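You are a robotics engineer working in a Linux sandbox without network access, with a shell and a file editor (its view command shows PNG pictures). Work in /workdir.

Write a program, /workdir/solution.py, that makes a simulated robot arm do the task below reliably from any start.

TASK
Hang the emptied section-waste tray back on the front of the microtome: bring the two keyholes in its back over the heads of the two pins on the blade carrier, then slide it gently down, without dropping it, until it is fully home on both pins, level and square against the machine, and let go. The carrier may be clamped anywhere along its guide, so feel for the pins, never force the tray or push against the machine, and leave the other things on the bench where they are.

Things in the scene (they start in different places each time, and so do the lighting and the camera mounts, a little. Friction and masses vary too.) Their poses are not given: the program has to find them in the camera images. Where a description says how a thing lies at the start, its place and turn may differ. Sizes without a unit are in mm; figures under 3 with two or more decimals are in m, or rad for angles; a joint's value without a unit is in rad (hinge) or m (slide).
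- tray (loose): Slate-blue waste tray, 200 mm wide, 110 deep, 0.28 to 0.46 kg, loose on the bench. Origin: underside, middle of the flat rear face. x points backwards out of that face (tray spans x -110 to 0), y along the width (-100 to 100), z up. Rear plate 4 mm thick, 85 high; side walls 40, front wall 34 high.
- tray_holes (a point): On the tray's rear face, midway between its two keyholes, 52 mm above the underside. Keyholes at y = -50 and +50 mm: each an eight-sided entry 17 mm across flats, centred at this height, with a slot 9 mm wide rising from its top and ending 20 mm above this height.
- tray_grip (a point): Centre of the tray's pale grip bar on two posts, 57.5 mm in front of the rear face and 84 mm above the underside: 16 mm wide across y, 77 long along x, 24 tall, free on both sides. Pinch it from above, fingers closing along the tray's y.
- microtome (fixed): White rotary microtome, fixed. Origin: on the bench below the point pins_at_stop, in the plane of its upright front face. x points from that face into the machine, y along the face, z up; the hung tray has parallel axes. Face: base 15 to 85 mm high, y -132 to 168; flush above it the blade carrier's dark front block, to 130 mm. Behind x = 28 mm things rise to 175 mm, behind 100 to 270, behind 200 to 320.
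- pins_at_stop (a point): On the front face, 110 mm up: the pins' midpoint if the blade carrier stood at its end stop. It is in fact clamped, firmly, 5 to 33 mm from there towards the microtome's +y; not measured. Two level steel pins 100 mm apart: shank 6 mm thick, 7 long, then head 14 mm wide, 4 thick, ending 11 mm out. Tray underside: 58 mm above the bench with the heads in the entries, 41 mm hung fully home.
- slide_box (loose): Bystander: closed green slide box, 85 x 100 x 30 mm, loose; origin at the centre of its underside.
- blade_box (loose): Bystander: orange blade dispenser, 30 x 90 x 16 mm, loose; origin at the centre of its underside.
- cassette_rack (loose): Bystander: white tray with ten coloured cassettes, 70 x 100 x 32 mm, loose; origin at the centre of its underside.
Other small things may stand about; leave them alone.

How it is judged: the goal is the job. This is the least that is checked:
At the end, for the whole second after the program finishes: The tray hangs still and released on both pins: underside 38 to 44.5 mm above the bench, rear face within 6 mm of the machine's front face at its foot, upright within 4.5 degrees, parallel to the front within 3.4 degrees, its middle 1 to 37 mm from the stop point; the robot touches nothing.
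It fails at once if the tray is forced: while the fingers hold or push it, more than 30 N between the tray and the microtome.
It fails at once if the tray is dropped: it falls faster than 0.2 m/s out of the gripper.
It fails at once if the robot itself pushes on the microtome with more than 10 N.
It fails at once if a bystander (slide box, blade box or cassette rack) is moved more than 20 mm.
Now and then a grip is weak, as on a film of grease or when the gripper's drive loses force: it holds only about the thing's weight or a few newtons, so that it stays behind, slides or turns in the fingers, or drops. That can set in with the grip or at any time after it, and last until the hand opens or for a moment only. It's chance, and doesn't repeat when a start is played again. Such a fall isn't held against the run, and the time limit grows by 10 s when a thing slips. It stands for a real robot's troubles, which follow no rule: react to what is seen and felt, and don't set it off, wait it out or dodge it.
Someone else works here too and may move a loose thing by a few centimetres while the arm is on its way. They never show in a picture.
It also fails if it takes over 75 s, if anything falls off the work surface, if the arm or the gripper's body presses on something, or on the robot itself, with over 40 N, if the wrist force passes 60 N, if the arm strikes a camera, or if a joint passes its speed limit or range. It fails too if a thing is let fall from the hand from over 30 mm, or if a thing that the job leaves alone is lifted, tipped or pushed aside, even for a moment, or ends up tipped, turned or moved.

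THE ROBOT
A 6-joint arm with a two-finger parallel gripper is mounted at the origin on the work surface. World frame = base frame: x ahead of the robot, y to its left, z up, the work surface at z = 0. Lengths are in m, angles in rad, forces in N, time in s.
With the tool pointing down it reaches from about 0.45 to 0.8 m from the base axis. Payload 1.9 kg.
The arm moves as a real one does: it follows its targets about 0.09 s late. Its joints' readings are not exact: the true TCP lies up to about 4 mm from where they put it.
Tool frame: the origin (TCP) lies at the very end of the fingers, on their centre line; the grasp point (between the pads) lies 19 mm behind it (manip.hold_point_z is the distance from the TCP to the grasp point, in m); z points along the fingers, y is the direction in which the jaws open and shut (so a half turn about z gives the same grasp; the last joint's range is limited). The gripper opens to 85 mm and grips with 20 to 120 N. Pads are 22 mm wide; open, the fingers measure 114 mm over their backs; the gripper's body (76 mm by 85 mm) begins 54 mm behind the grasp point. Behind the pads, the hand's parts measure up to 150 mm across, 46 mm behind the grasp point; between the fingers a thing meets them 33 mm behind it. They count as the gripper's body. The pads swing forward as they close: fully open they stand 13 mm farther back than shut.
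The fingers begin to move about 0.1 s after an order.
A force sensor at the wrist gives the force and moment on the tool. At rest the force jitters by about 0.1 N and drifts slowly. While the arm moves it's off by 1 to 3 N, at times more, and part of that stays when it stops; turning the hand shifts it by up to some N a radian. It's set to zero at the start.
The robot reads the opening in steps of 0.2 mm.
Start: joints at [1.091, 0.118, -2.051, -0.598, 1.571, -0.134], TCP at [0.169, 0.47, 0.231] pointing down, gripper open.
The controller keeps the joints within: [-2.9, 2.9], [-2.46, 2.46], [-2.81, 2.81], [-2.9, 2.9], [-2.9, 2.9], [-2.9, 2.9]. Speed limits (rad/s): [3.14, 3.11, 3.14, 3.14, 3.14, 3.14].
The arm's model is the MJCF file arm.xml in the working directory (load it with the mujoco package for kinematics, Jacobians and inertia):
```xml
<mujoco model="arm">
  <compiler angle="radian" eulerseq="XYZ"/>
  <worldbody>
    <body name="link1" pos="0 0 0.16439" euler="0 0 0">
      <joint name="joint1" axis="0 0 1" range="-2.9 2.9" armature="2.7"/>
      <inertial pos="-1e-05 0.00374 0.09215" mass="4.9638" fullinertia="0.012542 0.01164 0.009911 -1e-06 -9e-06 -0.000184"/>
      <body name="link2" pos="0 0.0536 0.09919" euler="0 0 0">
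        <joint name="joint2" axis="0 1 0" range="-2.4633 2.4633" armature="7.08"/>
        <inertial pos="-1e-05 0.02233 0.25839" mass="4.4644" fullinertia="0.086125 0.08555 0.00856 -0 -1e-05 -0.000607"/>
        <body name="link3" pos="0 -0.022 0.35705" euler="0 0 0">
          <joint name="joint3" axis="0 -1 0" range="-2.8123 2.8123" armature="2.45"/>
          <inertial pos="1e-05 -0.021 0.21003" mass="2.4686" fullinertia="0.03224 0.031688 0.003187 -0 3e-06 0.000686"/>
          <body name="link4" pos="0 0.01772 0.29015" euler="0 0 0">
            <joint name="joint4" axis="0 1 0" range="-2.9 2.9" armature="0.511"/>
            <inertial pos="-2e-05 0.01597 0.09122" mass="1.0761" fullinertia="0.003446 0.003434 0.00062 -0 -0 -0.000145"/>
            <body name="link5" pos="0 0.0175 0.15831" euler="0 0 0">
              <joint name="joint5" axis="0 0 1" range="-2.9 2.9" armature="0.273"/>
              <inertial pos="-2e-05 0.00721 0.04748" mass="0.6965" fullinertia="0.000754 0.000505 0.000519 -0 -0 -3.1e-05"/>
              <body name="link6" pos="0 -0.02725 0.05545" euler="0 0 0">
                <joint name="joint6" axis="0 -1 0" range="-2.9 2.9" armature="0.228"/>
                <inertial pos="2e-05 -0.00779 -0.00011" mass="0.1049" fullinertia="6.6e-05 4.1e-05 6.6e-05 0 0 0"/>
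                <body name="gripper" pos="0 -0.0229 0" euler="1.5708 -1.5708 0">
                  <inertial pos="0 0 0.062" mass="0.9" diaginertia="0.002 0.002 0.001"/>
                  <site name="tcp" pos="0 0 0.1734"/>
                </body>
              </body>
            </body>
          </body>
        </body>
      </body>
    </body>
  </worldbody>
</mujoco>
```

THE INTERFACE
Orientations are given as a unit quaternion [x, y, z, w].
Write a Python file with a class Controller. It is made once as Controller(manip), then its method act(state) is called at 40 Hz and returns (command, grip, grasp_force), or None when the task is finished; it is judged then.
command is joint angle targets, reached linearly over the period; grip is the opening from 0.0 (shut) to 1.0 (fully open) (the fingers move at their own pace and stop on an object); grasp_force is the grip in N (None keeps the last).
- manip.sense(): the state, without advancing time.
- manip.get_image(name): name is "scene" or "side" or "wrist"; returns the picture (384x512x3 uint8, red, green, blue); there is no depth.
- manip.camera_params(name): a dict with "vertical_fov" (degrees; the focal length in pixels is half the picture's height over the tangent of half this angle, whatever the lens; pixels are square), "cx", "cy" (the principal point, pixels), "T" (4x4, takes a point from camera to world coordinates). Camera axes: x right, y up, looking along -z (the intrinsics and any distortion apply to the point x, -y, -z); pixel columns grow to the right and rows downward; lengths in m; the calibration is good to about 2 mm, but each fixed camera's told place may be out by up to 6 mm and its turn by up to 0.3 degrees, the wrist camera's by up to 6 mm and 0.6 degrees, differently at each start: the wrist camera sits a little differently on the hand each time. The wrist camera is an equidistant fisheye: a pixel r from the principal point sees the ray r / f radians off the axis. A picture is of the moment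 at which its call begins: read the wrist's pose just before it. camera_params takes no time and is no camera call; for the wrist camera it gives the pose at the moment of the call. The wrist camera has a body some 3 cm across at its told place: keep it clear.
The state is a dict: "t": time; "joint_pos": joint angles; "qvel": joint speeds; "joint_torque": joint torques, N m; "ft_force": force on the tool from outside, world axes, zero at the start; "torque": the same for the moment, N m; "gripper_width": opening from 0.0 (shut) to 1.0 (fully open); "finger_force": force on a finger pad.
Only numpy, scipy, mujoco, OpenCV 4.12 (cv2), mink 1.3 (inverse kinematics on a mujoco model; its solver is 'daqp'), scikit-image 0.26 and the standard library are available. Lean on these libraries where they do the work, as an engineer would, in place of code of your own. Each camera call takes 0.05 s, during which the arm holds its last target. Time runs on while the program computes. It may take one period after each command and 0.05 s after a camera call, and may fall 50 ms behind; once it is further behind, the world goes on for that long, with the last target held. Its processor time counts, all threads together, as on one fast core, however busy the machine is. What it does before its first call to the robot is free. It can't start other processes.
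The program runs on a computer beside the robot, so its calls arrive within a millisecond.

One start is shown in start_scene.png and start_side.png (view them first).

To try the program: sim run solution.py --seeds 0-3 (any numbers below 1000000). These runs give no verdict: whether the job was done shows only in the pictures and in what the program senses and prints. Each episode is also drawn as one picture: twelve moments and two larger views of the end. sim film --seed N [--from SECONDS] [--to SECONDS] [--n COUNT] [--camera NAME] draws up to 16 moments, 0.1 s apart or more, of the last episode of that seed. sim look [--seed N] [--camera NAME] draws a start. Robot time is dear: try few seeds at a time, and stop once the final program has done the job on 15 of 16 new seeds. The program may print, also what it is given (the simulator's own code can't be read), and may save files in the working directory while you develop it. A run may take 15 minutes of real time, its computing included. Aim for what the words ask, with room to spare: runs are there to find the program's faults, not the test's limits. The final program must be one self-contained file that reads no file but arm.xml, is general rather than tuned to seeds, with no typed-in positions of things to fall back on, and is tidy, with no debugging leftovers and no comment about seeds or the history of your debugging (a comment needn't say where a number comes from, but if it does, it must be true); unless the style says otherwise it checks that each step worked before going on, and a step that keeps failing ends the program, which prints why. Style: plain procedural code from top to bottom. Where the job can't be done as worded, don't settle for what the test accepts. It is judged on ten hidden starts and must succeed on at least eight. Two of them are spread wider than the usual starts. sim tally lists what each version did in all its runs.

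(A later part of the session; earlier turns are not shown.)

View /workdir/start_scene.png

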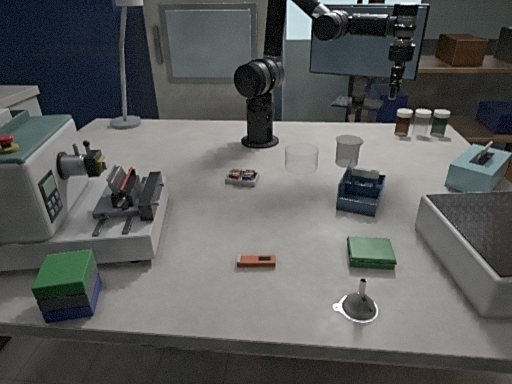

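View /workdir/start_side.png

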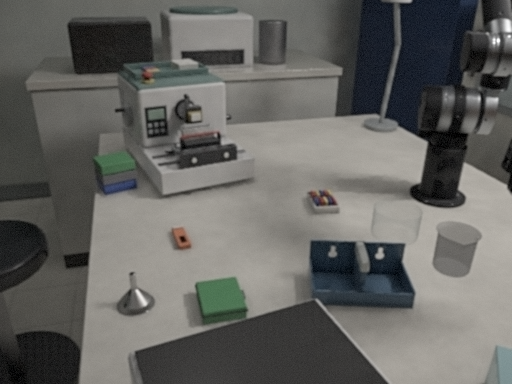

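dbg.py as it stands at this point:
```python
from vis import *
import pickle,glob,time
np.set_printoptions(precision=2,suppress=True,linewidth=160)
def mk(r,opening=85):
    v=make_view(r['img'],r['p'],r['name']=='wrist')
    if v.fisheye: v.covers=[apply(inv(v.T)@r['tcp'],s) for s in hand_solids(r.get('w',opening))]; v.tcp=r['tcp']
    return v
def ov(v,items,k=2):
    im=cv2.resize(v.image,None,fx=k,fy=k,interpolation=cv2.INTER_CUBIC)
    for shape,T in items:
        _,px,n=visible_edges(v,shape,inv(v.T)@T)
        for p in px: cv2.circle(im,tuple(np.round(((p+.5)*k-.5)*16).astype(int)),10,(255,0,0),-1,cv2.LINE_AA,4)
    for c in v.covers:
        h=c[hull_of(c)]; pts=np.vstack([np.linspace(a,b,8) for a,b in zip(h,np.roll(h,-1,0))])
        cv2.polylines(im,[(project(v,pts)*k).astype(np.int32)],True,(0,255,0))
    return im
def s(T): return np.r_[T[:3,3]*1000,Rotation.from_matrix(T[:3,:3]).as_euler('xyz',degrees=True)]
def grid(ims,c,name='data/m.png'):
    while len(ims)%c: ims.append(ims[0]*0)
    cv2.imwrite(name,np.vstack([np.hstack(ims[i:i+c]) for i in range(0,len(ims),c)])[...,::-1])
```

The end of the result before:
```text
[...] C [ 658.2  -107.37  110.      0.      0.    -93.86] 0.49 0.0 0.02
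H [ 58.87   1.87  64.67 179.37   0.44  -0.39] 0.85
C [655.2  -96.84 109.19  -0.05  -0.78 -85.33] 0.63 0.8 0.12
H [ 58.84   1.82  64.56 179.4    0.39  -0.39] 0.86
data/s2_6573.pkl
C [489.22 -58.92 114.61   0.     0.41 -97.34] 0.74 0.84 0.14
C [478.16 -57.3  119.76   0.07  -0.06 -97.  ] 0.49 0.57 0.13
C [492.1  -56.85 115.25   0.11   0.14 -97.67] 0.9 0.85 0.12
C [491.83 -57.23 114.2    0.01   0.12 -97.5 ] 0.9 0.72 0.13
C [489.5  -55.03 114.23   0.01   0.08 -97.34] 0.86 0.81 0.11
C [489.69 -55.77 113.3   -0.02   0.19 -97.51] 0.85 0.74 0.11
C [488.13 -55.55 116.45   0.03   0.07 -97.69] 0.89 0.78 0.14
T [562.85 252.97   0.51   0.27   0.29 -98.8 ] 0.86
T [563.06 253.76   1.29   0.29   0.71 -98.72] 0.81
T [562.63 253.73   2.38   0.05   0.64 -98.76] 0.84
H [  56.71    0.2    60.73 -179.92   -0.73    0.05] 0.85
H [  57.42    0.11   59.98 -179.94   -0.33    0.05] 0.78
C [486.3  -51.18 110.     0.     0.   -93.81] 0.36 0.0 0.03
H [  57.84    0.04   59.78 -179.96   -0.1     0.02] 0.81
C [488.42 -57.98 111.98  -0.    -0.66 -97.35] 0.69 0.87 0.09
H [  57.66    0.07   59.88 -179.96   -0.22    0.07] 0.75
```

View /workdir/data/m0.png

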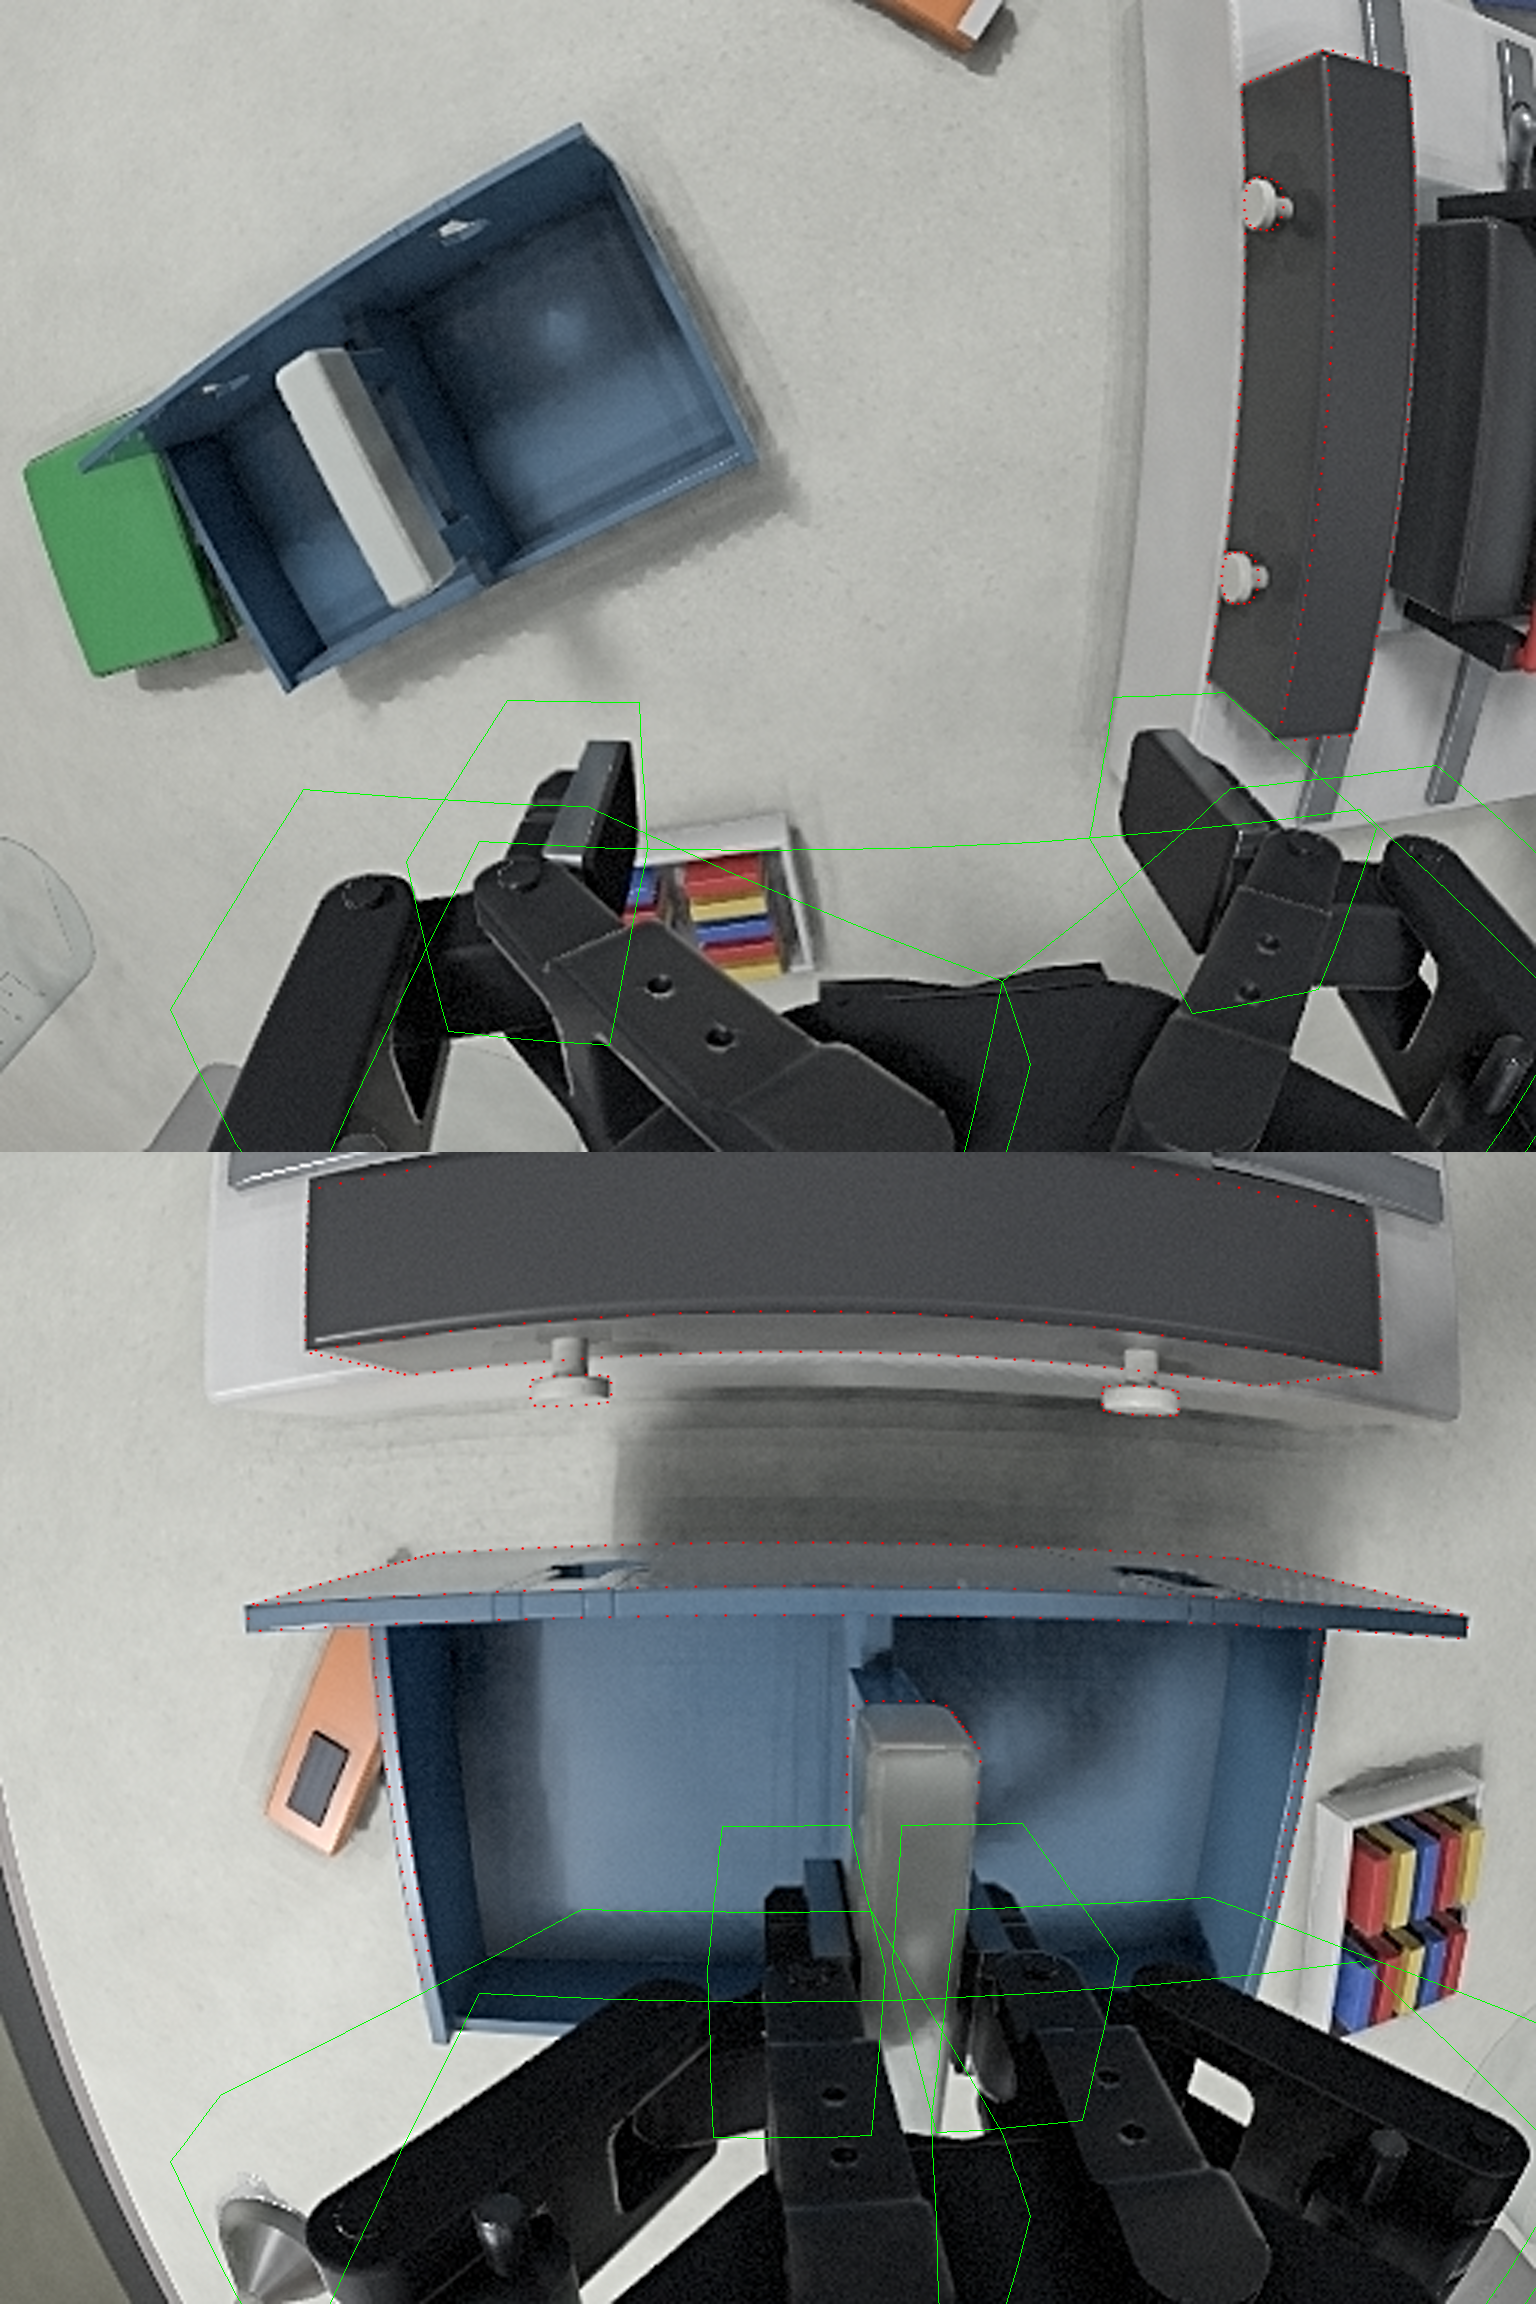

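```bash
cd /workdir; cat > t3.py <<'E'
from dbg import *
out=pickle.load(open('data/obs.pkl','rb'))
def deform(p,kind,d):
    p=p.copy(); q=p/MM
    if kind=='C':
        blk=q[:,0]>-1
        p[:,1]+=d[0]*np.sign(q[:,1])*(abs(abs(q[:,1])-90)<.01)
        p[:,0]+=d[1]*(abs(q[:,0]-28)<.01)
        p[:,2]+=d[2]*(abs(q[:,2]+25)<.01)+d[3]*(abs(q[:,2]-20)<.01)
        p[:,1]+=d[4]*blk
        r=np.c_[0*q[:,0],q[:,1]-50*np.sign(q[:,1]),q[:,2]]/7; p+=d[5]*r*(~blk)[:,None]
    else:
        p[:,1]+=np.sign(q[:,1])*(d[6]*(abs(abs(q[:,1])-97)<.01)+d[7]*(abs(abs(q[:,1])-100)<.01)+d[8]*(abs(q[:,1])<8.01)*(q[:,2]>70)*(q[:,0]<-10))
        p[:,0]+=d[9]*(abs(q[:,0]+107)<.01)+d[10]*(abs(q[:,0]+110)<.01)
    return p
for obs in out:
  obs=[o for o in obs if o[3]>0]
  for free in (0,1):
    V=[mk(o[0]) for o in obs]; X0=inv(V[0].tcp)@V[0].T
    base={'C':obs[2][2],'T':[o[2] for o in obs if o[1]=='T'][0]}; base['HC']=base['C']
    hv=[(v,o) for v,o in zip(V,obs) if o[1]=='H']; base['H']=inv(hv[-1][0].tcp)@hv[-1][1][2]
    use=[i for i,o in enumerate(obs) if o[1] in('C','T','HC') and i!=1]
    def P(x,i):
        k=obs[i][1]; j={'C':1,'T':2,'HC':3}[k]
        return inv(nudged(V[i].tcp,x[35+6*i:41+6*i])@nudged(X0,x[:6]))@nudged(base[k],x[6*j:6*j+6])
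    sg=np.r_[sigmas(4,.4),np.tile(sigmas(10,(.3,.3,3)),3),np.ones(11)*(2e-3 if free else 1e-6),np.tile(sigmas(.2,.03),len(obs))]
    x=np.zeros(len(sg))
    ms={i:match_edges(V[i],TRAY_SHAPE if obs[i][1]=='T' else CARRIER_SHAPE,inv(V[i].T)@obs[i][2],2) for i in use}
    def res(x):
        return np.concatenate([softened(np.sum((project(V[i],apply(P(x,i),deform(ms[i].points,obs[i][1][-1],x[24:35])))-ms[i].edges)*ms[i].normals,1)) for i in use]+[x/sg])
    for it in range(2):
        x=least_squares(res,x,x_scale=sg,max_nfev=25).x
        ms={i:match_edges(V[i],TRAY_SHAPE if obs[i][1]=='T' else CARRIER_SHAPE,P(x,i),2) for i in use}
    print('free',free,'X',x[:6]/sigmas(1,1),'cost',np.sum(res(x)**2))
    for k,j in (('C',1),('HC',3),('T',2)): print(k,s(nudged(base[k],x[6*j:6*j+6])))
    print('dims',x[24:35]*1e3); print(np.array([x[35+6*i:41+6*i]/sigmas(1,1) for i in use]))
E
python t3.py
```

```text
free 0 X [-0.12  2.48  0.82 -0.3   0.29  0.01] cost 340.5027311697146
C [656.49 -99.45 110.68   0.19   0.64 -85.36]
HC [656.21 -98.56 108.92   0.05  -0.7  -85.41]
T [664.08 178.56  -2.98  -0.16  -0.31  29.3 ]
dims [-0.  0. -0.  0.  0. -0. -0.  0. -0.  0. -0.]
[[ 0.33 -0.06 -0.2   0.    0.02 -0.  ]
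 [-0.18  0.08  0.   -0.   -0.01  0.01]
 [-0.02 -0.22  0.12  0.01 -0.   -0.  ]
 [ 0.08  0.01  0.04 -0.   -0.    0.  ]
 [-0.08  0.06 -0.05 -0.   -0.    0.  ]
 [-0.13  0.13  0.08 -0.   -0.   -0.  ]
 [ 0.13  0.03 -0.07 -0.    0.   -0.  ]
 [-0.   -0.06 -0.03  0.    0.    0.  ]
 [-0.13  0.03  0.1  -0.    0.    0.  ]
 [ 0.    0.   -0.   -0.   -0.01  0.  ]]
free 1 X [-0.1   2.07  0.78 -0.22  0.34 -0.14] cost 341.96788902262125
C [656.34 -98.67 109.    -0.02  -0.4  -85.68]
HC [656.15 -98.1  109.27   0.02  -0.54 -85.55]
T [663.86 178.68  -1.89  -0.07  -0.29  29.13]
dims [-0.43  1.8   2.29  0.36  0.13 -0.35 -0.69  0.45 -0.3   0.9   0.1 ]
[[ 0.16 -0.1  -0.03  0.01  0.    0.  ]
 [-0.15  0.12 -0.07 -0.01 -0.    0.01]
 [-0.03 -0.13  0.06  0.01 -0.   -0.  ]
 [ 0.1   0.05  0.   -0.    0.01 -0.  ]
 [-0.02 -0.01 -0.03 -0.    0.    0.  ]
 [-0.06  0.06  0.06 -0.   -0.   -0.  ]
 [ 0.08  0.06 -0.1  -0.01  0.   -0.  ]
 [-0.01 -0.08  0.04 -0.    0.    0.  ]
 [-0.07  0.03  0.06  0.01  0.    0.  ]
 [ 0.    0.   -0.    0.   -0.01  0.  ]]
free 0 X [-0.26 -1.64 -0.27 -0.08 -0.07 -0.05] cost 381.1665076964888
C [489.46 -56.76 115.7    0.43   0.53 -97.37]
HC [488.49 -56.11 112.23   0.12  -0.68 -97.33]
T [563.23 255.65   1.73   0.27   0.75 -98.78]
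dims [-0.  0. -0.  0.  0. -0. -0.  0. -0.  0. -0.]
[[ 0.02 -0.04 -0.01  0.    0.01  0.  ]
 [-0.1   0.08 -0.04 -0.   -0.    0.01]
 [-0.   -0.02  0.    0.   -0.   -0.  ]
 [-0.01  0.06 -0.05 -0.    0.   -0.  ]
 [ 0.14 -0.02  0.06  0.    0.    0.  ]
 [-0.05 -0.05  0.03  0.    0.   -0.01]
 [-0.13 -0.   -0.07 -0.   -0.01  0.  ]
 [ 0.06  0.02 -0.02 -0.    0.01  0.  ]
 [ 0.07 -0.01  0.1   0.   -0.   -0.01]
 [ 0.   -0.   -0.    0.   -0.01 -0.  ]]
free 1 X [-0.59 -2.09 -0.08 -0.02 -0.15 -0.  ] cost 277.2900034039448
C [489.51 -56.4  114.27   0.3    0.76 -97.33]
HC [488.6  -55.86 111.05   0.14  -0.66 -97.24]
T [563.34 255.77   2.43   0.25   0.74 -98.73]
dims [-0.25 -0.43  2.75  1.8   0.12 -0.52 -0.39  0.8  -0.22  1.54  0.14]
[[-0.04 -0.04  0.04  0.    0.    0.  ]
 [-0.1   0.14 -0.08 -0.01 -0.    0.01]
 [-0.04 -0.03 -0.    0.   -0.   -0.  ]
 [ 0.14  0.09  0.06 -0.    0.01 -0.  ]
 [ 0.09 -0.    0.06 -0.    0.    0.  ]
 [-0.06 -0.16 -0.07  0.01  0.   -0.01]
 [-0.14 -0.02 -0.09 -0.   -0.01  0.  ]
 [ 0.04  0.01 -0.05 -0.    0.01  0.  ]
 [ 0.1   0.01  0.14  0.01 -0.   -0.01]
 [ 0.   -0.   -0.   -0.   -0.01 -0.  ]]
```

```bash
cd /workdir; cat > t4.py <<'E'
from dbg import *
out=pickle.load(open('data/obs.pkl','rb'))
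ims=[]
for obs in out:
  for i in (2,3,4,6):
    r,k,C,sh=obs[i]; v=mk(r); T=inv(v.T)@C
    px=project(v,apply(T,np.array([[0,50,0]])*MM))[0].astype(int)
    x0,y0=np.clip(px-45,0,[512-90,384-90])
    big=ov(v,[(CARRIER_SHAPE,C)],6); ims.append(big[y0*6:(y0+80)*6,x0*6:(x0+80)*6])
for f in sorted(glob.glob('data/s1_*'))[1::2]:
    R=pickle.load(open(f,'rb')); C,_=search_carrier(mk(R[1]))
    for i,w in ((2,85),(4,17)):
      v=mk(R[i],w); 
      if i==2: C,_=search_carrier_near(v,C,.03,.1)
      C,sh=fit_shape(v,CARRIER_SHAPE,C,sigmas(5,(.5,.5,2))); print(s(C),sh); T=inv(v.T)@C
      px=project(v,apply(T,np.array([[0,70,0]])*MM))[0].astype(int)
      x0,y0=np.clip(px-45,0,[512-80,384-80])
      big=ov(v,[(CARRIER_SHAPE,C)],6); ims.append(big[y0*6:(y0+80)*6,x0*6:(x0+80)*6])
grid(ims,4)
E
python t4.py
```

View /workdir/data/m.png

```text
[491.25 -58.11 112.56  -0.04  -0.03 -97.6 ] 0.9568965517241379
[489.04 -58.34 113.59  -0.05  -0.06 -97.25] 0.856
[576.06  -8.98 115.91  -0.13  -0.34 -82.57] 0.875
[574.88  -6.45 116.84  -0.13  -0.35 -82.49] 0.9210526315789473
```

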